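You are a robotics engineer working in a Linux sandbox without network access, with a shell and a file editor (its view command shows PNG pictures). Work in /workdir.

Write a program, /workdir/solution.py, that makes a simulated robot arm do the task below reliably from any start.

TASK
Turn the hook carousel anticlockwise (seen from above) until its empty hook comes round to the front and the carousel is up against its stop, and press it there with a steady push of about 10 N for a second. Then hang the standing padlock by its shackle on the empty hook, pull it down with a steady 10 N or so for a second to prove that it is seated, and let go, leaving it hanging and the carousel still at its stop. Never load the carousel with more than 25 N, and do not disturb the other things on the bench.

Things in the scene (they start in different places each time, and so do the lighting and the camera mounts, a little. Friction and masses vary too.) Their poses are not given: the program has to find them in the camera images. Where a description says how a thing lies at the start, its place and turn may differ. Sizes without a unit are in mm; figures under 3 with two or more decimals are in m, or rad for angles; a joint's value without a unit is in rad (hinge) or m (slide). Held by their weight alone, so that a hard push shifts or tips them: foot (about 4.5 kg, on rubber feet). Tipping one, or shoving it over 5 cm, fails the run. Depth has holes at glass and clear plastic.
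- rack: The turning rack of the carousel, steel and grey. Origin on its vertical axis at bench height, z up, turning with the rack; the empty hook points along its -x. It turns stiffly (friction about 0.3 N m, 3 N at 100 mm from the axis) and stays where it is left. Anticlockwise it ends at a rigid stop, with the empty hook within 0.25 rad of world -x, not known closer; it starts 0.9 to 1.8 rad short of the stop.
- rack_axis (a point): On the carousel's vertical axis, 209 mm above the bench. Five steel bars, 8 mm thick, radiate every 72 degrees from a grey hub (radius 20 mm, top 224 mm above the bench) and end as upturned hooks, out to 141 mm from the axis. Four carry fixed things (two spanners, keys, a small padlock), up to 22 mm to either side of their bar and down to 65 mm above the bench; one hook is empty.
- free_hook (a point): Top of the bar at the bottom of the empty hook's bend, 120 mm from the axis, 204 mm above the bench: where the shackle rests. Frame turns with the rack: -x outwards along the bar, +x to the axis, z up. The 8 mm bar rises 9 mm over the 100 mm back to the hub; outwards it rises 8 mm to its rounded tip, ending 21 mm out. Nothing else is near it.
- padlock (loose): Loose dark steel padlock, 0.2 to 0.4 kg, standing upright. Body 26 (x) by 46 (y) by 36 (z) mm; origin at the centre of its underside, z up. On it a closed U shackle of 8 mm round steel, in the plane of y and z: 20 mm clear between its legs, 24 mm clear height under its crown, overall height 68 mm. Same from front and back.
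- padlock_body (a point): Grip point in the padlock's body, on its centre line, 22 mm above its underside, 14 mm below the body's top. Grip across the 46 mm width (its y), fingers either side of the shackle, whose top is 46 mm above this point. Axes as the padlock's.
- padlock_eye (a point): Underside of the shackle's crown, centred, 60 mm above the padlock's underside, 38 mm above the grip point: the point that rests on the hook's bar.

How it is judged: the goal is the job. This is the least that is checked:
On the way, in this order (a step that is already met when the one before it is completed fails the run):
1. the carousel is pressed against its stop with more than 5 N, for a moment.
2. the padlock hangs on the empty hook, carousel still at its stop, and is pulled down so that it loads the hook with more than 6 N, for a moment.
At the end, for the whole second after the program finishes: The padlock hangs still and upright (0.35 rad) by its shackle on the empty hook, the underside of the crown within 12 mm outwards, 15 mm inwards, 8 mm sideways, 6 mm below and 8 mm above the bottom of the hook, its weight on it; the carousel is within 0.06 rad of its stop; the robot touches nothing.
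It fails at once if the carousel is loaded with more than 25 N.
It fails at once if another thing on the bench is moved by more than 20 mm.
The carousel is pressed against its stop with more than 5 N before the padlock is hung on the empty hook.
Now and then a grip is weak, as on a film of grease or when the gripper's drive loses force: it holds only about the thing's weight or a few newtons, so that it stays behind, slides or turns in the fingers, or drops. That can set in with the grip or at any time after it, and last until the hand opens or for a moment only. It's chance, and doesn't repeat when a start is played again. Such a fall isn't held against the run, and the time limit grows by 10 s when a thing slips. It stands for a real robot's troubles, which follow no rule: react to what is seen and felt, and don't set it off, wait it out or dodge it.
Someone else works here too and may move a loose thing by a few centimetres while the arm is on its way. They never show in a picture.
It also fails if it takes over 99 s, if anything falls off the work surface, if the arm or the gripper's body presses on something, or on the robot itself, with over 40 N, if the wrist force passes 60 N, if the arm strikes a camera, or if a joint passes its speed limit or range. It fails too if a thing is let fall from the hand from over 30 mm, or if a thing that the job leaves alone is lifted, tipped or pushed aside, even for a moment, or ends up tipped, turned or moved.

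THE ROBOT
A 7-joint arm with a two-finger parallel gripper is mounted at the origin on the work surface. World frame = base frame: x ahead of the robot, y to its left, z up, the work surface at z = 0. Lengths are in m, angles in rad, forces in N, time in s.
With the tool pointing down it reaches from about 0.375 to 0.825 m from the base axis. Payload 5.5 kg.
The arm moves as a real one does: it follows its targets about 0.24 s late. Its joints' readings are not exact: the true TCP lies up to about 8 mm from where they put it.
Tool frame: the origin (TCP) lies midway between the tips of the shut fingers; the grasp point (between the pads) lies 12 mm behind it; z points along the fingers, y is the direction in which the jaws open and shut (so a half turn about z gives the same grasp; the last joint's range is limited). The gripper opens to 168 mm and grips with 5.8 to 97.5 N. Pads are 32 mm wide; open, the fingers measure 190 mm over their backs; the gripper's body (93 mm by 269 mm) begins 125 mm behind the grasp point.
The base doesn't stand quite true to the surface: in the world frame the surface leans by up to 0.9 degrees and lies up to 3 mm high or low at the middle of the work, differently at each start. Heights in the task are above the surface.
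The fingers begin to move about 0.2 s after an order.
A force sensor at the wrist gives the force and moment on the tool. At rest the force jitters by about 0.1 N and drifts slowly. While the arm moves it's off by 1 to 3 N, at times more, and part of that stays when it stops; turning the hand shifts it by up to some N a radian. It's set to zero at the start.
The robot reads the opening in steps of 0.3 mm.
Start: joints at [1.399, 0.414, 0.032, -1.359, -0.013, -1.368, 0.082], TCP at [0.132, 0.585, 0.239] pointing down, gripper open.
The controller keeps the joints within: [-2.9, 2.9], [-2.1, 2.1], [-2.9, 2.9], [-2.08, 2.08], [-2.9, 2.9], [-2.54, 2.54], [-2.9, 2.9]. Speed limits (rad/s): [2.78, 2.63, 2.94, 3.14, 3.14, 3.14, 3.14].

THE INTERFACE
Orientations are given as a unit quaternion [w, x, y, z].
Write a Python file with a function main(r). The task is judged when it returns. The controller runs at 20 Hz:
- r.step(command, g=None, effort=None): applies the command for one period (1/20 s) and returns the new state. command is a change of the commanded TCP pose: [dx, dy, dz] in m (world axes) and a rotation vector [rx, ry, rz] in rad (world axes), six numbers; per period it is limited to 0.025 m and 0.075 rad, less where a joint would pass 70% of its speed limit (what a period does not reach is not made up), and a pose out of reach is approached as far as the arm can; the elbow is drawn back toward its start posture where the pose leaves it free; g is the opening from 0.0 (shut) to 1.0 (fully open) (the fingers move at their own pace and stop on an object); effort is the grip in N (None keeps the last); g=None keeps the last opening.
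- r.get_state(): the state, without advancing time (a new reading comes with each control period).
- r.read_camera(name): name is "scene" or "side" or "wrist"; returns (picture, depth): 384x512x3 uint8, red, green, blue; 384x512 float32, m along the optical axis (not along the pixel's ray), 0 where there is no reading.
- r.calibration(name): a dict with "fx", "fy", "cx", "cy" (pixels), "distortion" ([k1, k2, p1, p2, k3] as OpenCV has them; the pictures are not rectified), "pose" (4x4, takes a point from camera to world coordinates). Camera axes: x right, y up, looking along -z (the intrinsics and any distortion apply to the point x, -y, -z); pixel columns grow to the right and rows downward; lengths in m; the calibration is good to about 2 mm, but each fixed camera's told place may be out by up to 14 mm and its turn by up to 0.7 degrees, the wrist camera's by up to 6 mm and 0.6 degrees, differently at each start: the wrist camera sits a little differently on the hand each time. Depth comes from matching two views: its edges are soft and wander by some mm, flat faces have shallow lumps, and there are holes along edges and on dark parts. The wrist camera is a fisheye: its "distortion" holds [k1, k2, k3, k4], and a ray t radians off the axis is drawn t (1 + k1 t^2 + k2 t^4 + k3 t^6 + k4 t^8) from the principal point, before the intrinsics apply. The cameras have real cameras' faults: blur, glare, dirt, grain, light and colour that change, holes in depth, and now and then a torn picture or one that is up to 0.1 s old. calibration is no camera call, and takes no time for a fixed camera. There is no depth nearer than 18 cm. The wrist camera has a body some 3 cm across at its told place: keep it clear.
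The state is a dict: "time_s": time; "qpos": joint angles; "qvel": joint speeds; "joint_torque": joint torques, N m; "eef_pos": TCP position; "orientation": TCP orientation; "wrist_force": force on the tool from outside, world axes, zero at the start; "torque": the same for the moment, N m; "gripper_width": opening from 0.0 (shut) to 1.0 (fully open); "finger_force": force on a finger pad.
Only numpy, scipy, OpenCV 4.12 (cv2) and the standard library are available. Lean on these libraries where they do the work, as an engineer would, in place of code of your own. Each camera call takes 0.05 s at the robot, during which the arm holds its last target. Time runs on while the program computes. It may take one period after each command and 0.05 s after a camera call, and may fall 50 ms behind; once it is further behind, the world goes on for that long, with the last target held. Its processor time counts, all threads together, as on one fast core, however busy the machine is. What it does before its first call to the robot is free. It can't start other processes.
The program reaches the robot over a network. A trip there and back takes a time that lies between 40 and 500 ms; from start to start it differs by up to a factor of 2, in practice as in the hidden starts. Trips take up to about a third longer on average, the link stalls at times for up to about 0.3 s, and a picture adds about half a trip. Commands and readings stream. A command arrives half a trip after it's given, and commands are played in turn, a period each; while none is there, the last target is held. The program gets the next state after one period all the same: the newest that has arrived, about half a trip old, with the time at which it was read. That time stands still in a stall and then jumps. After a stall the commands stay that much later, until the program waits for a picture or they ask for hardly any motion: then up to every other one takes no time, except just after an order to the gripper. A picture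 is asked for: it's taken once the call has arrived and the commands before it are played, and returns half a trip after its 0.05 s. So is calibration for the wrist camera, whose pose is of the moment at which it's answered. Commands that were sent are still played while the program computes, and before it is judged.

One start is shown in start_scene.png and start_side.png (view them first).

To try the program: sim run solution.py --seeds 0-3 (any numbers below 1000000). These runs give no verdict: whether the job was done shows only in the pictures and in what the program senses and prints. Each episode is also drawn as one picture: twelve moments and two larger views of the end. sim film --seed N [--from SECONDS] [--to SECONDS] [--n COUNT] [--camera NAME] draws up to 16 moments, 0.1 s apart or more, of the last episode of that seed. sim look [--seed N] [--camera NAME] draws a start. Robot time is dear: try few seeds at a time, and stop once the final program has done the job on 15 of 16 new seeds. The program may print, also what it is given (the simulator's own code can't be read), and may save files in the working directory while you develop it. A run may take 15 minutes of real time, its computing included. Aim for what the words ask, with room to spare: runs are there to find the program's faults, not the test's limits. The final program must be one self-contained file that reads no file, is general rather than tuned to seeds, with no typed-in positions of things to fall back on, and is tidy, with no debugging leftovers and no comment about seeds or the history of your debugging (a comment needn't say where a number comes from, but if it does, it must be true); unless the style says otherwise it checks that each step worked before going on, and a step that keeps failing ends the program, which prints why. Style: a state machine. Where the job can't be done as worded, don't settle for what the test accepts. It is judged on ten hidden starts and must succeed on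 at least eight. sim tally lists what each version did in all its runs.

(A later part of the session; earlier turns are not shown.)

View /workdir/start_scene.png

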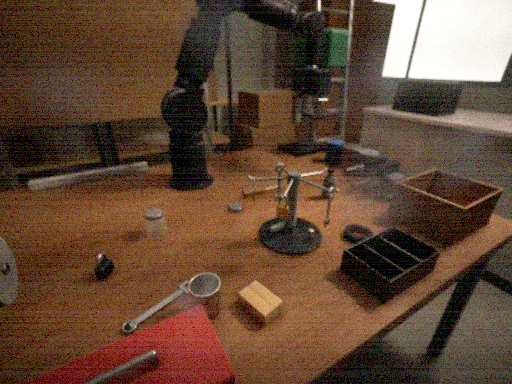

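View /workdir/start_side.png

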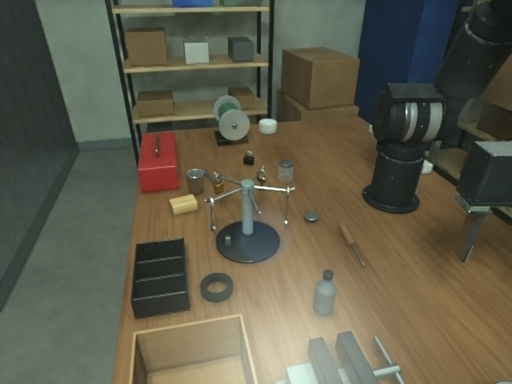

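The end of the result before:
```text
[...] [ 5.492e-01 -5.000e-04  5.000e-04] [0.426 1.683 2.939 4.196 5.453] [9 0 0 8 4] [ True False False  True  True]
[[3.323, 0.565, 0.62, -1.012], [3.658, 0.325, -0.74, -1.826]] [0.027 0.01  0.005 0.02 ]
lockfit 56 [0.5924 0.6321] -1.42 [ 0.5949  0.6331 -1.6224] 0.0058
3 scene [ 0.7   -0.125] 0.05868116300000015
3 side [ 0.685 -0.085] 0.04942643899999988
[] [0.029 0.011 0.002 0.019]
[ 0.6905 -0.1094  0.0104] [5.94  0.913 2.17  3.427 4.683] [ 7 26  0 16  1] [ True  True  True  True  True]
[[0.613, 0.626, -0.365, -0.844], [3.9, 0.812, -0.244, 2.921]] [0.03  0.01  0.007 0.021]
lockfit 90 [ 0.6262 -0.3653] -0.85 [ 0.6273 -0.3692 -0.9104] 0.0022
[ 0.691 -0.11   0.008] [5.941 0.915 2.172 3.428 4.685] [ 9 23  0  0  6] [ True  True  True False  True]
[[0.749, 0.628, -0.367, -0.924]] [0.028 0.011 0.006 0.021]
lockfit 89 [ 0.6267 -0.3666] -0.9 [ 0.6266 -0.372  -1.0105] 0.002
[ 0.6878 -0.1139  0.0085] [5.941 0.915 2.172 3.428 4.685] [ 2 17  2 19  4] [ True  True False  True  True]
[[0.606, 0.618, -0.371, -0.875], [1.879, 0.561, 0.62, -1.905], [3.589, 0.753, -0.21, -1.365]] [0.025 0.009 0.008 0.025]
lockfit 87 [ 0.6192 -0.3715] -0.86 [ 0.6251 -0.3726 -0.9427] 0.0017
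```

```bash
cd /workdir; python3 - <<'E'
s=open('solution.py').read()
old=s[s.index("    local = (flat - complex(*fit.x[:2]))"):s.index("def find_lock_candidates")]
new='''    # Depth smears behind a bare bar too, so a load is something on a ray that passes beside the bar.
    eye = complex(*view.eye[:2])
    at_bar_height = eye + (flat - eye) * (view.height(view.eye) - HOOK_TOP) / (view.height(view.eye) - heights)
    local, ray = ((p - complex(*fit.x[:2])) * np.exp(-1j * angles)[:, None] for p in (flat, at_bar_height))
    end = (np.abs(local - HOOK_RADIUS) < 0.022) & (heights > 0.1) & (heights < 0.23)
    loads = (end & (np.abs(ray.imag) > 0.007)).sum(axis=1)
    return Rack(np.r_[fit.x[:2], base_z], view.plane[:2], angles, loads, end.sum(axis=1) > 20)


'''
open('solution.py','w').write(s.replace(old,new))
E
python3 off1.py | grep True; sim run rec.py --seeds 5-6
```

```text
[ 0.5536 -0.0788  0.0011] [0.024 1.281 2.538 3.794 5.051] [26  0 18 22 48] [ True  True  True  True  True]
[ 0.556  -0.0799 -0.0006] [0.025 1.282 2.538 3.795 5.051] [34  0 23 21 37] [ True  True  True  True  True]
[ 0.5547 -0.0866 -0.0012] [0.022 1.279 2.535 3.792 5.048] [64  0 26 25 64] [ True False  True  True  True]
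[0.551  0.0066 0.0028] [0.424 1.681 2.938 4.194 5.451] [59  0 19 31 56] [ True  True  True  True  True]
[0.552  0.0056 0.0017] [0.431 1.688 2.944 4.201 5.458] [25  0  0 20 47] [ True  True False  True  True]
[ 5.492e-01 -5.000e-04  5.000e-04] [0.426 1.683 2.939 4.196 5.453] [41  0  0 38 67] [ True False False  True  True]
[ 0.6905 -0.1094  0.0104] [5.94  0.913 2.17  3.427 4.683] [45 68  0 32 37] [ True  True  True  True  True]
[ 0.691 -0.11   0.008] [5.941 0.915 2.172 3.428 4.685] [48 31  0  0 28] [ True  True  True False  True]
[ 0.6878 -0.1139  0.0085] [5.941 0.915 2.172 3.428 4.685] [80 21  0 58 46] [ True  True False  True  True]
seed 5: ran (77.18 s)
  peaks (forces smoothed over 0.04 s; joint_speed as a share of its limit): {'wrist_N': 25.66, 'joint_speed': 0.46}
  printed:
    /workdir/data/r_219452_360.pkl
      0.0 s  calibrate
    cal [[2.3, -1.0, 2.0], [4.3, 0.0, 2.0]]
      0.0 s  locate_carousel
      0.0 s  find_empty_hook
    rack [ 0.551  -0.0791  0.0027] [0.023 1.28  2.536 3.793 5.05 ] [26  0 29 17 57] [ True  True  True  True  True]
      5.6 s  straddle_bar
     13.5 s  turn_to_stop
     19.7 s  press_stop
             pressed with 10.9 N 3.034576182308228
     28.5 s  check_stop
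    rack [ 0.5514 -0.0788  0.0032] [0.518 1.775 3.031 4.288 5.545] [60 54  0 50 31] [ True  True  True  True  True]
    [[ 0.717  0.424 -0.303 -0.877]
     [ 0.922  0.421 -0.308 -0.83 ]]
     30.0 s  find_padlock
    lockfit 136 [ 0.4226 -0.3136] -0.81 [ 0.4219 -0.3134 -0.7614] 0.0016
     33.6 s  grasp_padlock
    grasp gap 0.024924331940198087 [-0.76  0.52  3.14]
    lockfit 222 [ 0.4247 -0.3175] -0.8 [ 0.4188 -0.3144 -0.7959] 0.0011
    grasp gap 0.017409037265467497 [-0.8   0.42  3.14]
    lockfit 212 [ 0.4248 -0.3163] -0.87 [ 0.4202 -0.3138 -0.8011] 0.001
    grasp gap 0.017402075509289967 [-0.8   0.42  3.14]
     42.5 s  carry_padlock
    weight 3.4697339195551886
    rack [ 0.5508 -0.0786  0.0032] [0.518 1.774 3.031 4.287 5.544] [83 68  0 69 49] [ True  True  True  True  True]
     47.0 s  thread_shackle
     53.7 s  pull_padlock
    seat at [ 0.0002  0.0003 -0.0019]
    pull 11.581644949133402 [ 6.1630861  -0.35393726 11.19543599]
     70.8 s  release_padlock
     72.9 s  check_result
    rack [ 0.5509 -0.0788  0.003 ] [0.518 1.774 3.031 4.287 5.544] [57 54 81 51 34] [ True  True  True  True  True]
    Done: the padlock hangs on the empty hook, with the carousel at its stop.
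seed 6: ran (66.05 s)
  peaks (forces smoothed over 0.04 s; joint_speed as a share of its limit): {'wrist_N': 38.77, 'joint_speed': 0.35}
  printed:
    /workdir/data/r_219452_686.pkl
      0.0 s  calibrate
    cal [[-2.2, -0.3, -2.5], [-1.7, 0.2, -5.5]]
      0.0 s  locate_carousel
      0.0 s  find_empty_hook
    rack [ 0.6916 -0.1094  0.0046] [5.942 0.915 2.172 3.429 4.685] [55 67  0 21 38] [ True  True  True  True  True]
      5.7 s  straddle_bar
     12.3 s  turn_to_stop
     17.3 s  press_stop
             pressed with 10.9 N 3.095590895971531
     25.7 s  check_stop
    rack [ 0.6921 -0.1091  0.0053] [0.569 1.826 3.082 4.339 5.595] [61 52  0 52 37] [ True  True  True  True  True]
    [[ 0.555  0.625 -0.363 -0.893]
     [ 0.646  0.628 -0.362 -1.036]]
     27.0 s  find_padlock
    lockfit 140 [ 0.6267 -0.3711] -0.89 [ 0.6253 -0.3713 -0.9272] 0.0015
     30.6 s  grasp_padlock
    grasp gap 0.03219057217729125 [-0.93  0.    3.14]
    lockfit 181 [ 0.6288 -0.3741] -0.99 [ 0.625  -0.3715 -0.964 ] 0.001
    grasp gap 0.03619633201039628 [-0.96  0.    3.14]
     37.7 s  carry_padlock
    weight 3.5952634151000327
    rack [ 0.6917 -0.1092  0.0051] [0.568 1.824 3.081 4.337 5.594] [82 69  0 72 41] [ True  True  True  True  True]
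     42.1 s  thread_shackle
     49.5 s  pull_padlock
    seat at [0.0005 0.0002 0.0015]
    pull 11.43480680083464 [ 3.11983779  0.27674168 11.49193882]
     61.6 s  release_padlock
     63.5 s  check_result
    rack [ 0.6921 -0.109   0.0053] [0.567 1.824 3.081 4.337 5.594] [61 48 86 57 37] [ True  True  True  True  True]
    Done: the padlock hangs on the empty hook, with the carousel at its stop.
seed 5 drawn, picture: /workdir/pics/film_7_5.png
seed 6 drawn, picture: /workdir/pics/film_7_6.png
2 run
```

```bash
cd /workdir; cat > plot.py <<'E'
import pickle,sys,numpy as np,cv2
from scipy.spatial.transform import Rotation as R
def load(f):
    o=pickle.load(open(f,'rb'));L=o['log']
    for k in ('time_s','eef_pos','wrist_force','torque','finger_force','gripper_width','qvel','qpos'): o[k]=np.array([l[3][k] for l in L])
    o['cmd']=o['s0']['eef_pos']+np.cumsum([l[0][:3] for l in L],0)
    return o
def panel(t,ys,lo,hi,name,marks,W=1900,H=230,grid=5):
    im=np.full((H,W,3),255,np.uint8);X=lambda t_:((t_-t[0])/(t[-1]-t[0])*(W-1))
    Y=lambda y:(H-1)*(hi-y)/(hi-lo)
    for g in np.arange(np.ceil(lo/grid)*grid,hi,grid):
        cv2.line(im,(0,int(Y(g))),(W,int(Y(g))),(220,)*3);cv2.putText(im,'%g'%g,(0,int(Y(g))),0,.4,(0,0,0))
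    for g in np.arange(np.ceil(t[0]),t[-1],1 if t[-1]-t[0]<40 else 5):
        cv2.line(im,(int(X(g)),0),(int(X(g)),H),(235,)*3);cv2.putText(im,'%g'%g,(int(X(g)),H-3),0,.4,(0,0,0))
    for tm,s in marks: cv2.line(im,(int(X(tm)),0),(int(X(tm)),H),(150,150,150));cv2.putText(im,s,(int(X(tm)),25),0,.4,(0,0,0))
    for y,c in zip(ys,[(0,0,255),(0,160,0),(255,0,0),(0,0,0)]):
        cv2.polylines(im,[np.c_[X(t),Y(np.clip(y,lo-99,hi+99))].astype(np.int32)],False,c,1,cv2.LINE_AA)
    cv2.putText(im,name,(40,12),0,.45,(0,0,0));return im
if __name__=='__main__':
  ims=[]
  for a in sys.argv[1:]:
    a=a.split(':');o=load(a[0]);t=o['time_s'];k=(t>=float(a[1]))&(t<=float(a[2])) if len(a)>1 else t>=0
    mk=[(t[min(i,len(t)-1)],s.split()[-1]) for i,_,s in o['marks'] if ' s  ' in s]
    ims.append(panel(t[k],list(o['wrist_force'][k].T)+[2*o['finger_force'][k]],-15,25,a[0]+' F',mk))
    ims.append(panel(t[k],list(1000*(o['cmd']-o['eef_pos'])[k].T)+[o['gripper_width'][k]*16.8],-6,6,'cmd-act, width cm',[],grid=1,H=200))
  cv2.imwrite('m.png',np.vstack(ims))
E
python3 plot.py data/r_219452_360.pkl data/r_219452_686.pkl
```

View /workdir/m.png

View /workdir/pics/film_7_5.png

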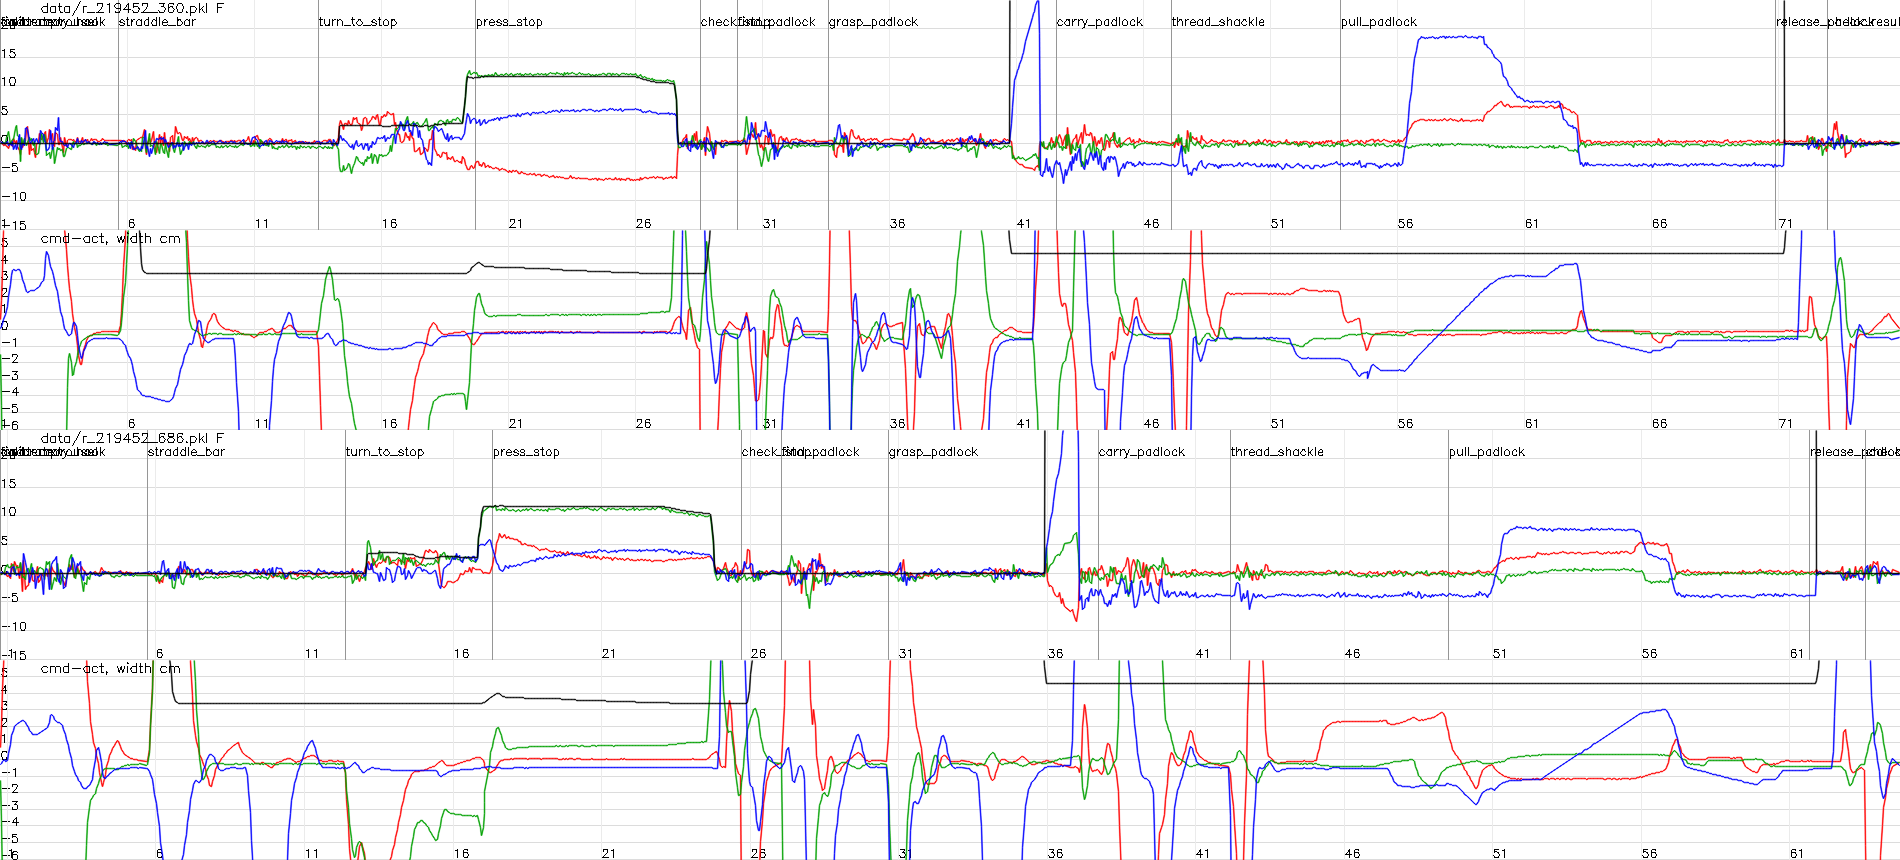

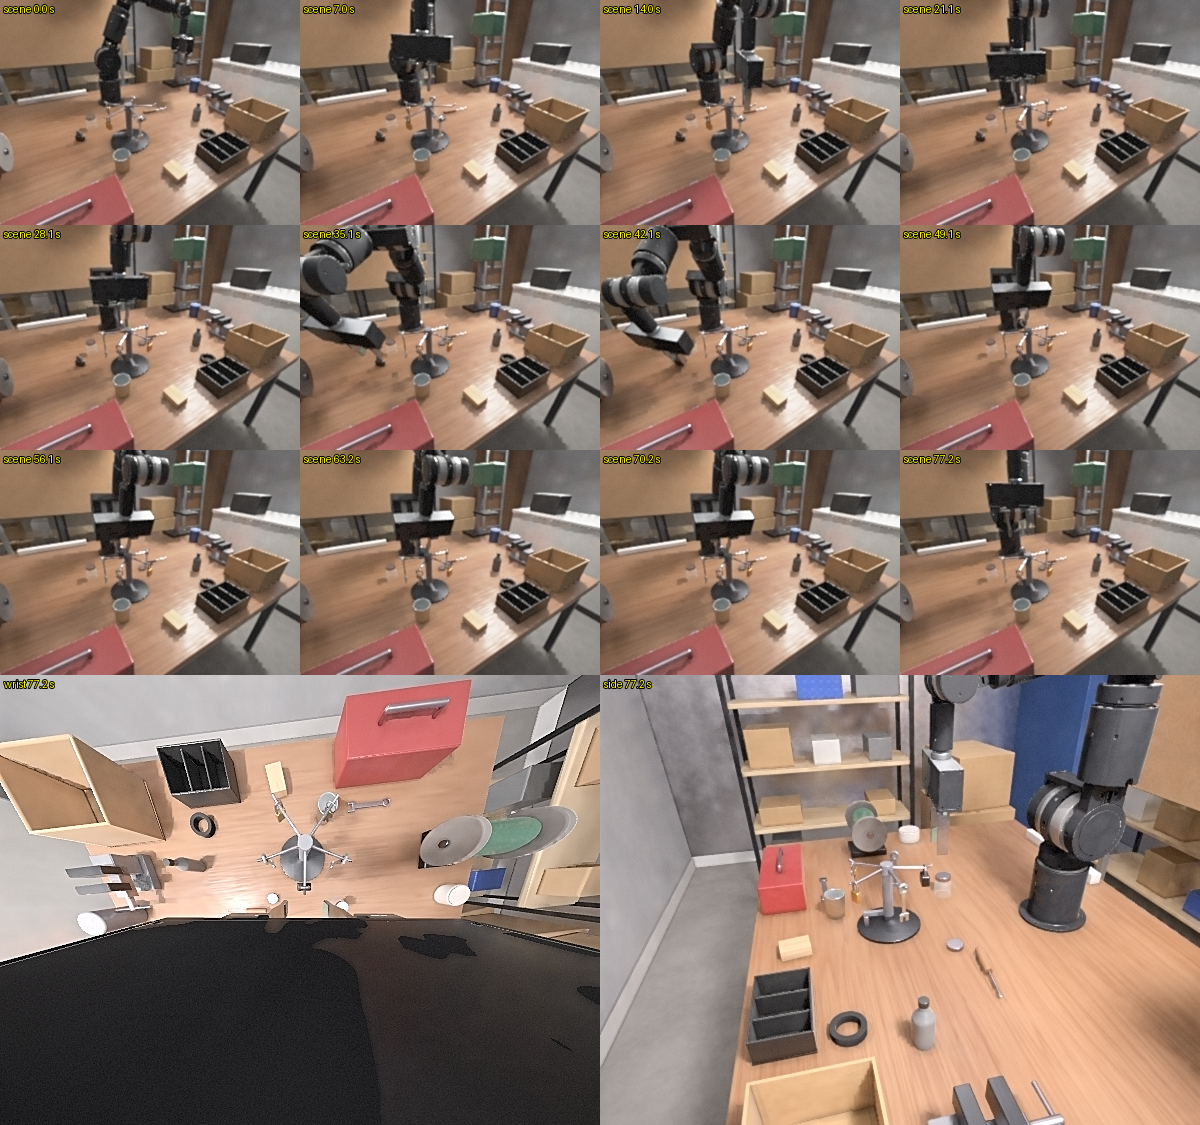

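```bash
cd /workdir; python3 - <<'E'
from plot import *
np.set_printoptions(precision=2,suppress=True,linewidth=170)
for f,spans in (('data/r_219452_360.pkl',[(40.2,42.1),(55.6,57.3)]),('data/r_219452_686.pkl',[(35.5,37.3),(50,52.2)])):
    o=load(f);t=o['time_s']
    for a,b in spans:
        k=np.flatnonzero((t>a)&(t<b));p0=o['eef_pos'][k[0]];print()
        for i in k: print('%.2f'%t[i],(o['cmd'][i]-p0)*1000,(o['eef_pos'][i]-p0)*1000,o['wrist_force'][i],'%.1f %.1f'%(o['gripper_width'][i]*168,o['finger_force'][i]),o['log'][i][1:3])
    print([ (round(t[min(i,len(t)-1)],2),n) for n,_,i in o['pics']])
E
```

```bash
cd /workdir; python3 - <<'E'
from plot import *
from viz import dimg
rows=[]
for f,idx in (('data/r_219452_360.pkl',[-6,-4,-3,-2,-1]),('data/r_219452_686.pkl',[-5,-4,-3,-2,-1])):
    o=load(f);P=[o['pics'][i][1] for i in idx]
    rows.append(np.hstack([cv2.resize(p[0][140:220,210:305,::-1],None,fx=4,fy=4,interpolation=cv2.INTER_CUBIC) for p in P]))
    rows.append(np.hstack([cv2.resize(dimg(p[1],.17,.40)[140:220,210:305],None,fx=4,fy=4,interpolation=0) for p in P]))
cv2.imwrite('m.png',np.vstack(rows))
E
```

View /workdir/m.png

```text

40.25 [-0.45 -0.01 -1.2 ] [0. 0. 0.] [ 0.51 -0.79 -0.27] 84.9 0.0 (None, None)
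40.30 [-0.45 -0.01 -1.2 ] [-0.09  0.03 -0.15] [ 0.23 -0.88 -0.07] 84.9 0.0 (0.0, 70.0)
40.35 [-0.45 -0.01 -1.2 ] [-0.16  0.09 -0.25] [ 0.31 -0.76 -0.18] 84.9 0.0 (None, None)
40.40 [-0.45 -0.01 -1.2 ] [-0.23  0.14 -0.33] [ 0.32 -1.08  0.18] 84.9 0.0 (None, None)
40.45 [-0.45 -0.01 -1.2 ] [-0.28  0.21 -0.4 ] [ 0.14 -0.7   0.05] 84.9 0.0 (None, None)
40.50 [-0.45 -0.01 -1.2 ] [-0.33  0.22 -0.45] [ 0.67 -0.77  0.38] 84.9 0.0 (None, None)
40.55 [-0.45 -0.01 -1.2 ] [-0.37  0.27 -0.47] [ 0.74 -0.39  0.25] 84.9 0.0 (None, None)
40.60 [-0.45 -0.01 -1.2 ] [-0.38  0.32 -0.51] [ 0.52 -0.75  0.01] 82.4 0.0 (None, None)
40.65 [-0.45 -0.01 -1.2 ] [-0.45  0.34 -0.52] [ 0.59 -0.65  0.09] 74.6 0.0 (None, None)
40.70 [-0.45 -0.01 -1.2 ] [-0.5   0.37 -0.54] [ 0.42 -0.4   0.08] 64.8 0.0 (None, None)
40.75 [-0.45 -0.01 -1.2 ] [-0.55  0.39 -0.57] [ 0.48 -0.61  0.07] 54.1 0.0 (None, None)
40.80 [-0.45 -0.01 -1.2 ] [-0.59  0.4  -0.57] [ 0.23 -0.67  3.49] 45.9 69.8 (None, None)
40.85 [-0.45 -0.01 -1.2 ] [-0.56  0.46 -0.57] [-1.4  -2.61  6.14] 45.9 70.0 (None, None)
40.90 [-0.45 -0.01 -1.2 ] [-0.49  0.45 -0.56] [-2.47 -2.11  8.5 ] 45.9 70.0 (None, None)
40.95 [-0.45 -0.01 -1.2 ] [-0.43  0.52 -0.59] [-2.53 -2.85 10.92] 45.9 70.0 (None, None)
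41.00 [-0.45 -0.01 -1.2 ] [-0.39  0.51 -0.57] [-3.14 -2.73 12.  ] 45.9 70.0 (None, None)
41.05 [-0.45 -0.01 -1.2 ] [-0.36  0.53 -0.57] [-3.34 -2.69 12.75] 45.9 70.0 (None, None)
41.10 [-0.45 -0.01 -1.2 ] [-0.35  0.52 -0.58] [-3.55 -2.42 13.11] 45.9 70.0 (None, None)
41.15 [-0.45 -0.01 -1.2 ] [-0.34  0.5  -0.58] [-3.75 -2.6  13.8 ] 45.9 70.0 (None, None)
41.20 [-0.45 -0.01 -1.2 ] [-0.32  0.53 -0.58] [-3.8  -2.62 14.6 ] 45.9 70.0 (None, None)
41.25 [-0.45 -0.01 -1.2 ] [-0.29  0.51 -0.57] [-3.79 -2.52 15.26] 45.9 70.0 (None, None)
41.30 [-0.45 -0.01 -1.2 ] [-0.27  0.55 -0.57] [-4.12 -2.63 15.91] 45.9 70.0 (None, None)
41.35 [-0.45 -0.01 -1.2 ] [-0.28  0.53 -0.58] [-4.18 -2.95 17.78] 45.9 70.0 (None, None)
41.62 [-0.45 -0.01 -1.2 ] [-0.25  0.53 -0.61] [-4.41 -2.4  22.01] 45.9 70.0 (None, None)
41.67 [-0.02 -0.46  0.21] [-0.27  0.52 -0.6 ] [-4.65 -2.   22.57] 45.9 70.0 (None, None)
41.73 [ 0.85 -1.36  3.02] [-0.28  0.53 -0.61] [-4.84 -2.1  22.94] 45.9 70.0 (None, None)
41.77 [ 2.16 -2.71  7.24] [-0.26  0.53 -0.61] [-4.21 -1.9  24.07] 45.9 70.0 (None, None)
41.83 [ 3.9  -4.5  12.86] [-0.27  0.54 -0.61] [-3.93 -2.77 25.08] 45.9 70.0 (None, None)
41.88 [ 5.86 -6.53 19.18] [-0.26  0.53 -0.61] [-4.19 -2.58 25.74] 45.9 70.0 (None, None)
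41.92 [ 7.82 -8.55 25.51] [-0.3   0.57 -0.59] [-0.39 -4.8  19.06] 45.9 70.0 (None, None)
41.98 [  9.78 -10.57  31.83] [-0.05  0.67 -0.4 ] [ 0.26  0.21 -5.4 ] 45.9 69.9 (None, None)
42.02 [ 11.74 -12.59  38.16] [0.33 0.87 1.  ] [-0.03 -0.59 -5.85] 45.9 69.9 (None, None)
42.08 [ 13.7  -14.61  44.48] [0.9  0.75 4.02] [-0.74  0.33 -5.  ] 45.9 69.9 (None, None)

55.65 [-0.15 -0.32 -2.46] [0. 0. 0.] [ 0.21 -0.56 -3.7 ] 45.9 69.9 (None, None)
55.70 [-0.15 -0.32 -2.66] [-0.01  0.01 -0.2 ] [ 0.27 -0.4  -3.71] 45.9 69.9 (None, None)
55.75 [-0.15 -0.32 -2.86] [-0.02 -0.01 -0.4 ] [ 0.04 -0.33 -4.02] 45.9 69.9 (None, None)
55.80 [-0.15 -0.32 -3.06] [-0.02  0.02 -0.6 ] [ 0.47 -0.54 -3.91] 45.9 69.9 (None, None)
55.85 [-0.15 -0.32 -3.26] [-0.03  0.01 -0.8 ] [ 0.23 -0.37 -3.9 ] 45.9 69.9 (None, None)
55.90 [-0.15 -0.32 -3.46] [-0.01  0.02 -1.  ] [ 0.51 -0.09 -3.56] 45.9 69.9 (None, None)
55.95 [-0.15 -0.32 -3.66] [ 0.01  0.01 -1.2 ] [ 0.16 -0.16 -3.52] 45.9 69.9 (None, None)
56.00 [-0.15 -0.32 -3.86] [ 0.    0.03 -1.4 ] [ 0.22 -0.43 -4.02] 45.9 69.9 (None, None)
56.05 [-0.15 -0.32 -4.06] [ 0.    0.02 -1.6 ] [ 0.61 -0.03 -3.45] 45.9 69.9 (None, None)
56.10 [-0.15 -0.32 -4.26] [ 0.    0.02 -1.82] [ 0.1  -0.57 -3.72] 45.9 69.9 (None, None)
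56.15 [-0.15 -0.32 -4.46] [ 0.    0.03 -2.01] [ 0.44 -0.46 -3.84] 45.9 69.9 (None, None)
56.20 [-0.15 -0.32 -4.66] [ 0.    0.04 -2.2 ] [ 0.29 -0.59 -3.59] 45.9 69.9 (None, None)
56.25 [-0.15 -0.32 -4.86] [-0.01  0.03 -2.39] [ 0.41 -0.53 -2.31] 45.9 69.9 (None, None)
56.30 [-0.15 -0.32 -5.06] [ 0.01  0.02 -2.53] [ 0.84 -0.78 -0.96] 45.9 69.9 (None, None)
56.35 [-0.15 -0.32 -5.1 ] [ 0.06 -0.07 -2.67] [ 1.23 -0.54  0.45] 45.9 69.9 (None, None)
56.40 [-0.15 -0.32 -5.14] [ 0.11 -0.13 -2.8 ] [ 1.55 -0.54  2.49] 45.9 69.9 (None, None)
56.45 [-0.15 -0.32 -5.18] [ 0.13 -0.14 -2.91] [ 2.04 -0.87  4.52] 45.9 69.9 (None, None)
56.50 [-0.15 -0.32 -5.21] [ 0.12 -0.16 -3.03] [ 2.4  -0.78  6.93] 45.9 69.9 (None, None)
56.55 [-0.15 -0.32 -5.22] [ 0.18 -0.19 -3.13] [ 2.91 -0.81  8.95] 45.9 70.0 (None, None)
56.60 [-0.15 -0.32 -5.22] [ 0.18 -0.21 -3.22] [ 3.36 -0.36 11.31] 45.9 70.0 (None, None)
56.65 [-0.15 -0.32 -5.2 ] [ 0.19 -0.21 -3.3 ] [ 3.51 -0.63 13.24] 45.9 70.0 (None, None)
56.70 [-0.15 -0.32 -5.17] [ 0.19 -0.25 -3.37] [ 3.83 -0.66 14.87] 45.9 70.0 (None, None)
56.75 [-0.15 -0.32 -5.12] [ 0.18 -0.24 -3.4 ] [ 3.8  -0.34 16.24] 45.9 70.0 (None, None)
56.80 [-0.15 -0.32 -5.07] [ 0.18 -0.26 -3.43] [ 3.99 -0.4  17.24] 45.9 70.0 (None, None)
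56.85 [-0.15 -0.32 -5.  ] [ 0.16 -0.27 -3.45] [ 3.93 -0.33 18.1 ] 45.9 70.0 (None, None)
56.90 [-0.15 -0.32 -4.93] [ 0.18 -0.25 -3.46] [ 4.14 -0.27 18.34] 45.9 70.0 (None, None)
56.95 [-0.15 -0.32 -4.86] [ 0.17 -0.26 -3.46] [ 4.05 -0.31 18.55] 45.9 70.0 (None, None)
57.00 [-0.15 -0.32 -4.78] [ 0.17 -0.27 -3.47] [ 4.07 -0.4  18.5 ] 45.9 70.0 (None, None)
57.05 [-0.15 -0.32 -4.7 ] [ 0.15 -0.27 -3.46] [ 4.08 -0.29 18.38] 45.9 70.0 (None, None)
57.10 [-0.15 -0.32 -4.63] [ 0.16 -0.27 -3.46] [ 4.   -0.28 18.23] 45.9 70.0 (None, None)
57.15 [-0.15 -0.32 -4.55] [ 0.16 -0.26 -3.48] [ 3.92 -0.17 18.44] 45.9 70.0 (None, None)
57.20 [-0.15 -0.32 -4.48] [ 0.21 -0.26 -3.47] [ 3.88 -0.44 18.25] 45.9 70.0 (None, None)
57.25 [-0.15 -0.32 -4.4 ] [ 0.17 -0.26 -3.47] [ 4.17 -0.11 18.44] 45.9 70.0 (None, None)
[(np.float64(0.99), 'wrist'), (np.float64(0.99), 'wrist'), (np.float64(0.99), 'wrist'), (np.float64(0.99), 'scene'), (np.float64(5.62), 'wrist'), (np.float64(29.99), 'wrist'), (np.float64(33.56), 'wrist'), (np.float64(36.53), 'wrist'), (np.float64(38.05), 'wrist'), (np.float64(41.62), 'wrist'), (np.float64(47.05), 'wrist'), (np.float64(75.76), 'wrist')]

35.52 [-0.3  -0.15 -1.28] [0. 0. 0.] [ 0.06 -0.29 -0.11] 84.9 0.0 (0.0, 70.0)
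35.58 [-0.3  -0.15 -1.28] [-0.01 -0.03 -0.11] [ 0.19 -0.68 -0.23] 84.9 0.0 (None, None)
35.62 [-0.3  -0.15 -1.28] [-0.03  0.02 -0.25] [ 0.1  -0.6   0.01] 84.9 0.0 (None, None)
35.67 [-0.3  -0.15 -1.28] [-0.03  0.04 -0.36] [ 0.05 -0.58 -0.16] 84.9 0.0 (None, None)
35.73 [-0.3  -0.15 -1.28] [-0.1   0.06 -0.48] [-0.   -0.48  0.15] 84.9 0.0 (None, None)
35.77 [-0.3  -0.15 -1.28] [-0.12  0.05 -0.56] [-0.09 -0.61 -0.16] 83.4 0.0 (None, None)
35.83 [-0.3  -0.15 -1.28] [-0.13  0.1  -0.63] [ 0.01 -0.49 -0.27] 76.1 0.0 (None, None)
35.88 [-0.3  -0.15 -1.28] [-0.18  0.1  -0.69] [-0.39 -0.55  0.12] 66.4 0.0 (None, None)
35.92 [-0.3  -0.15 -1.28] [-0.19  0.13 -0.79] [ 0.06 -0.64 -0.07] 56.0 0.0 (None, None)
35.98 [-0.3  -0.15 -1.28] [-0.26  0.08 -0.83] [1.6  4.56 4.42] 45.9 69.9 (None, None)
36.02 [-0.3  -0.15 -1.28] [-0.22  0.06 -0.85] [-1.28  0.04  5.34] 45.9 70.0 (None, None)
36.08 [-0.3  -0.15 -1.28] [-0.2   0.03 -0.84] [-2.36  1.18  7.81] 45.9 70.0 (None, None)
36.12 [-0.3  -0.15 -1.28] [-0.17  0.01 -0.87] [-2.12  1.47  9.3 ] 45.9 70.0 (None, None)
36.17 [-0.3  -0.15 -1.28] [-0.16 -0.05 -0.84] [-2.45  1.63 10.73] 45.9 70.0 (None, None)
36.23 [-0.3  -0.15 -1.28] [-0.09 -0.03 -0.86] [-3.14  2.08 12.56] 45.9 70.0 (None, None)
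36.27 [-0.3  -0.15 -1.28] [-0.07 -0.06 -0.85] [-3.9   2.94 15.1 ] 45.9 70.0 (None, None)
36.33 [-0.3  -0.15 -1.28] [-0.07 -0.11 -0.87] [-4.09  3.01 16.31] 45.9 70.0 (None, None)
36.38 [-0.3  -0.15 -1.28] [-0.01 -0.12 -0.88] [-4.04  3.22 17.34] 45.9 70.0 (None, None)
36.42 [-0.3  -0.15 -1.28] [ 0.02 -0.19 -0.86] [-3.45  3.09 18.48] 45.9 70.0 (None, None)
36.48 [-0.3  -0.15 -1.28] [ 0.   -0.16 -0.9 ] [-5.28  3.79 20.82] 45.9 70.0 (None, None)
36.52 [-0.3  -0.15 -1.28] [ 0.06 -0.19 -0.89] [-4.5   4.02 23.98] 45.9 70.0 (None, None)
36.58 [-0.3  -0.15 -1.28] [ 0.06 -0.2  -0.89] [-5.75  5.13 27.04] 45.9 70.0 (None, None)
36.79 [-0.3  -0.15 -1.28] [ 0.16 -0.28 -0.9 ] [-6.77  5.32 33.69] 45.9 70.0 (None, None)
36.84 [-0.3  -0.15  0.26] [ 0.19 -0.3  -0.91] [-6.43  5.89 34.49] 45.9 70.0 (None, None)
36.89 [-0.3  -0.15  3.33] [ 0.19 -0.31 -0.89] [-7.12  6.49 35.48] 45.9 70.0 (None, None)
36.94 [-0.3  -0.15  7.95] [ 0.15 -0.32 -0.92] [-8.09  6.92 36.69] 45.9 70.0 (None, None)
36.99 [-0.3  -0.15 14.1 ] [ 0.21 -0.31 -0.91] [-8.4   7.06 37.89] 45.9 70.0 (None, None)
37.04 [-0.3  -0.15 21.03] [ 0.27 -0.37 -0.88] [-5.95  3.21 21.2 ] 45.9 70.0 (None, None)
37.09 [-0.3  -0.15 27.95] [ 0.46 -0.31 -0.75] [-0.58 -0.72 -4.74] 45.9 70.0 (None, None)
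37.14 [-0.3  -0.15 34.87] [-0.16  0.26 -0.02] [ 0.74 -1.78 -3.98] 45.9 70.0 (None, None)
37.19 [-0.3  -0.15 41.79] [-2.24  1.53  1.98] [-0.61  0.34 -6.41] 45.9 70.0 (None, None)
37.24 [-0.3  -0.15 48.72] [-3.59  2.29  6.05] [-1.2   0.07 -5.92] 45.9 70.0 (None, None)
37.29 [-0.3  -0.15 55.64] [-3.3   2.11 12.2 ] [ 0.23 -1.55 -4.6 ] 45.9 70.0 (None, None)

50.01 [-0.42 -0.25 -2.  ] [0. 0. 0.] [ 0.02 -0.33 -4.25] 45.9 70.0 (None, None)
50.06 [-0.42 -0.25 -2.2 ] [ 0.16 -0.03 -0.12] [ 0.13 -0.08 -4.03] 45.9 70.0 (None, None)
50.11 [-0.42 -0.25 -2.4 ] [ 0.32 -0.05 -0.23] [ 0.13 -0.13 -4.09] 45.9 70.0 (None, None)
50.16 [-0.42 -0.25 -2.6 ] [ 0.46 -0.08 -0.35] [-0.08 -0.08 -3.87] 45.9 70.0 (None, None)
50.21 [-0.42 -0.25 -2.8 ] [ 0.62 -0.06 -0.47] [-0.18 -0.08 -4.04] 45.9 70.0 (None, None)
50.26 [-0.42 -0.25 -3.  ] [ 0.79 -0.12 -0.58] [-0.18 -0.04 -4.01] 45.9 70.0 (None, None)
50.31 [-0.42 -0.25 -3.2 ] [ 0.95 -0.11 -0.67] [ 0.08 -0.36 -3.85] 45.9 70.0 (None, None)
50.36 [-0.42 -0.25 -3.4 ] [ 1.11 -0.11 -0.79] [ 0.16 -0.11 -4.07] 45.9 70.0 (None, None)
50.41 [-0.42 -0.25 -3.6 ] [ 1.31 -0.14 -0.88] [-0.12 -0.07 -4.07] 45.9 70.0 (None, None)
50.46 [-0.42 -0.25 -3.8 ] [ 1.32 -0.17 -1.08] [ 0.28  0.03 -3.52] 45.9 70.0 (None, None)
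50.51 [-0.42 -0.25 -4.  ] [ 1.07 -0.12 -1.44] [ 0.54  0.28 -3.87] 45.9 70.0 (None, None)
50.56 [-0.42 -0.25 -4.2 ] [ 0.71 -0.12 -1.86] [ 0.46 -0.1  -3.29] 45.9 70.0 (None, None)
50.61 [-0.42 -0.25 -4.4 ] [ 0.4  -0.05 -2.26] [ 0.06 -0.41 -3.52] 45.9 70.0 (None, None)
50.66 [-0.42 -0.25 -4.6 ] [ 0.21 -0.04 -2.61] [ 0.05 -0.35 -3.88] 45.9 70.0 (None, None)
50.71 [-0.42 -0.25 -4.8 ] [ 0.09 -0.03 -2.89] [ 0.07 -0.51 -3.56] 45.9 70.0 (None, None)
50.76 [-0.42 -0.25 -5.  ] [ 0.03 -0.02 -3.15] [ 0.1  -0.33 -3.71] 45.9 70.0 (None, None)
50.81 [-0.42 -0.25 -5.2 ] [-0.   -0.03 -3.37] [ 0.3  -0.08 -4.19] 45.9 70.0 (None, None)
50.86 [-0.42 -0.25 -5.4 ] [-0.03 -0.03 -3.6 ] [ 0.25 -0.43 -3.69] 45.9 70.0 (None, None)
50.91 [-0.42 -0.25 -5.6 ] [-0.07 -0.01 -3.83] [ 0.04 -0.07 -3.64] 45.9 70.0 (None, None)
50.96 [-0.42 -0.25 -5.8 ] [-0.09 -0.03 -4.06] [ 0.09 -0.25 -2.94] 45.9 70.0 (None, None)
51.01 [-0.42 -0.25 -6.  ] [-0.01 -0.04 -4.21] [ 0.72 -0.33 -1.97] 45.9 70.0 (None, None)
51.06 [-0.42 -0.25 -6.2 ] [ 0.1  -0.06 -4.35] [ 0.9  -0.47 -0.97] 45.9 70.0 (None, None)
51.11 [-0.42 -0.25 -6.24] [ 0.18 -0.04 -4.49] [ 0.9  -0.49 -0.38] 45.9 70.0 (None, None)
51.16 [-0.42 -0.25 -6.28] [ 0.27 -0.09 -4.62] [ 1.48 -0.61  0.75] 45.9 70.0 (None, None)
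51.21 [-0.42 -0.25 -6.33] [ 0.35 -0.11 -4.75] [ 1.75 -1.12  1.97] 45.9 70.0 (None, None)
51.26 [-0.42 -0.25 -6.37] [ 0.44 -0.09 -4.86] [ 1.92 -1.09  3.32] 45.9 70.0 (None, None)
51.31 [-0.42 -0.25 -6.4 ] [ 0.49 -0.13 -4.94] [ 2.01 -1.75  5.01] 45.9 70.0 (None, None)
51.36 [-0.42 -0.25 -6.43] [ 0.54 -0.13 -5.03] [ 2.28 -1.41  6.6 ] 45.9 70.0 (None, None)
51.41 [-0.42 -0.25 -6.44] [ 0.57 -0.15 -5.08] [ 2.12 -1.24  6.96] 45.9 70.0 (None, None)
51.46 [-0.42 -0.25 -6.45] [ 0.62 -0.25 -5.12] [ 2.54 -0.5   6.87] 45.9 70.0 (None, None)
51.51 [-0.42 -0.25 -6.45] [ 0.67 -0.3  -5.14] [ 2.52 -0.39  6.91] 45.9 70.0 (None, None)
51.56 [-0.42 -0.25 -6.46] [ 0.69 -0.33 -5.18] [ 2.47 -0.22  7.39] 45.9 70.0 (None, None)
51.61 [-0.42 -0.25 -6.46] [ 0.71 -0.36 -5.19] [ 2.68 -0.67  7.58] 45.9 70.0 (None, None)
51.66 [-0.42 -0.25 -6.46] [ 0.72 -0.37 -5.18] [ 2.6  -0.41  7.57] 45.9 70.0 (None, None)
51.71 [-0.42 -0.25 -6.46] [ 0.73 -0.39 -5.18] [ 2.45 -0.21  7.72] 45.9 70.0 (None, None)
51.76 [-0.42 -0.25 -6.46] [ 0.75 -0.4  -5.21] [ 2.65 -0.67  7.74] 45.9 70.0 (None, None)
51.81 [-0.42 -0.25 -6.46] [ 0.76 -0.4  -5.21] [ 2.72 -0.42  8.16] 45.9 70.0 (None, None)
51.86 [-0.42 -0.25 -6.46] [ 0.74 -0.42 -5.19] [ 2.33 -0.17  7.93] 45.9 70.0 (None, None)
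51.91 [-0.42 -0.25 -6.46] [ 0.76 -0.42 -5.22] [ 2.72 -0.33  7.9 ] 45.9 70.0 (None, None)
51.96 [-0.42 -0.25 -6.46] [ 0.75 -0.42 -5.22] [ 2.67 -0.18  8.04] 45.9 70.0 (None, None)
52.01 [-0.42 -0.25 -6.45] [ 0.76 -0.45 -5.22] [ 2.79 -0.36  7.86] 45.9 70.0 (None, None)
52.06 [-0.42 -0.25 -6.45] [ 0.77 -0.46 -5.22] [ 2.79 -0.19  8.05] 45.9 70.0 (None, None)
52.11 [-0.42 -0.25 -6.45] [ 0.75 -0.47 -5.24] [ 2.76 -0.2   8.01] 45.9 70.0 (None, None)
52.16 [-0.42 -0.25 -6.45] [ 0.76 -0.48 -5.23] [2.97 0.03 7.8 ] 45.9 70.0 (None, None)
[(np.float64(0.75), 'wrist'), (np.float64(0.75), 'wrist'), (np.float64(0.75), 'wrist'), (np.float64(0.75), 'scene'), (np.float64(5.67), 'wrist'), (np.float64(26.99), 'wrist'), (np.float64(30.61), 'wrist'), (np.float64(33.33), 'wrist'), (np.float64(36.79), 'wrist'), (np.float64(42.11), 'wrist'), (np.float64(64.68), 'wrist')]
```

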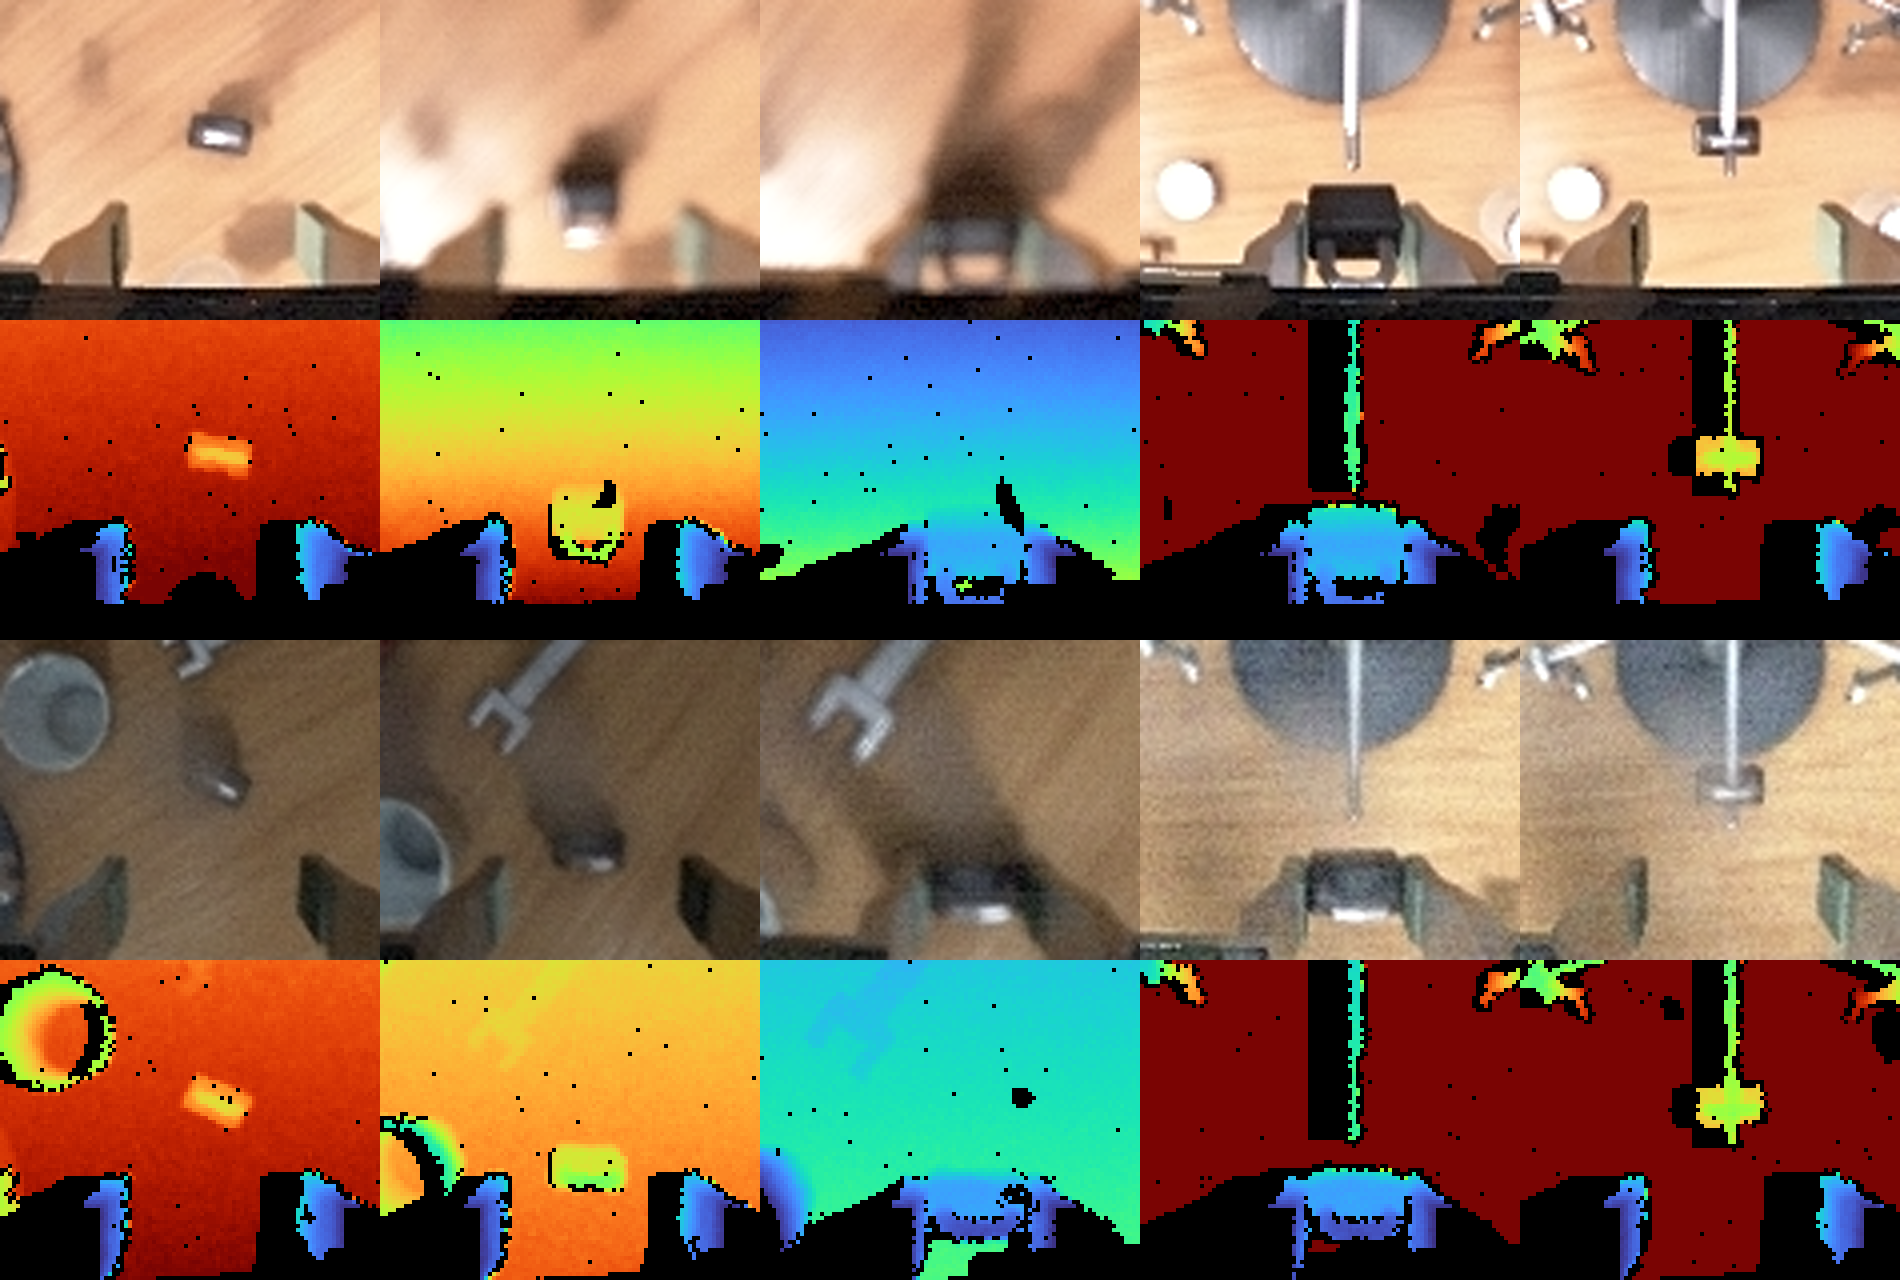

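```bash
cd /workdir; cat > off2.py <<'E'
from plot import load
import numpy as np,cv2,sys,time
from solution import *
class Fake:
    def __init__(s,c,f): s.c,s.f=c,f
    def calibration(s,n): return s.c
    def read_camera(s,n): return s.f
def hand(o,i):
    s=o['log'][min(i,len(o['log'])-1)][3];return frame(s['eef_pos'],Rotation.from_quat(s['orientation'],scalar_first=True))
def view(o,k):
    if 'cam' not in o: o['cam']=Camera(Fake(o['cal']['wrist'],None),'wrist')
    n,f,i=o['pics'][k];H=hand(o,i);return View(*f,o['cam'].rays,H@o['mount']),H
def held(x): return frame([x[0],0,x[1]],Rotation.from_euler('YX',[x[2],np.pi]))@frame([0,0,-.036])
if __name__=='__main__':
 ims=[]
 for f,xy in (('data/r_219452_360.pkl',[.42,-.314]),('data/r_219452_686.pkl',[.625,-.371])):
    o=load(f);v,H=view(o,-4);L=fit_standing_lock(v,np.array(xy));v,H=view(o,-3)
    T=np.linalg.inv(H)@L;print('pred top centre',apply(T,UP*.036).round(4),'eye',apply(T,UP*.06).round(4),'pitch',np.arctan2(-T[0,2],-T[2,2]))
    for k in(-3,-2):
        v,H=view(o,k);P=apply(np.linalg.inv(H),v.points.astype(float));P=P[(abs(P[:,1])<.019)&(abs(P[:,0])<.05)&(P[:,2]<(.005 if k==-3 else .03))]
        fit=least_squares(lambda x:lock_distance(apply(np.linalg.inv(held(x)),P)),[0,-.025,0],loss='cauchy',f_scale=.0015,x_scale=[1,1,50])
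        print(len(P),fit.x.round(4),apply(held(fit.x),UP*.06).round(4),np.abs(fit.fun).mean(),np.median(abs(fit.fun)))
        im=np.zeros((600,450,3),np.uint8);S=lambda p:(int(225+p[0]*6000),int(420+p[2]*6000))
        for p in P: cv2.circle(im,S(p),2,(255,255,255) if abs(p[1])<.008 else (0,200,255),-1)
        for TT,c in((held(fit.x),(0,255,0)),(T,(255,100,0))):
            for poly in([[-.013,0,0],[.013,0,0],[.013,0,.036],[-.013,0,.036]],[[-.004,0,.036],[.004,0,.036],[.004,0,.068],[-.004,0,.068]]):
                cv2.polylines(im,[np.int32([S(p) for p in apply(TT,np.array(poly))])],True,c)
        ims.append(im)
 cv2.imwrite('m.png',np.hstack(ims))
E
python3 off2.py
```

View /workdir/m.png

```text
lockfit 212 [ 0.4248 -0.3163] -0.87 [ 0.4202 -0.3138 -0.8011] 0.001
pred top centre [ 0.      0.0006 -0.0216] eye [-0.0097  0.0006 -0.0435] pitch 0.4179859630487905
573 [ 1.000e-04 -2.120e-02  4.255e-01] [-0.0098 -0.     -0.0431] 0.004843726126552655 0.000820474304174099
420 [ 3.000e-04 -2.120e-02  3.957e-01] [-0.009  -0.     -0.0434] 0.0017317215988326125 0.0005346006820737478
lockfit 181 [ 0.6288 -0.3741] -0.99 [ 0.625  -0.3715 -0.964 ] 0.001
pred top centre [ 0.0037  0.0003 -0.0226] eye [ 0.0037  0.0003 -0.0466] pitch -0.0012720556125117245
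303 [ 0.0043 -0.0221 -0.0212] [ 0.0048 -0.     -0.0461] 0.0008321149539561038 0.0005897601333683389
338 [ 0.0044 -0.022  -0.0243] [ 0.0049 -0.     -0.046 ] 0.0019047787433931962 0.0005717327147000367
```

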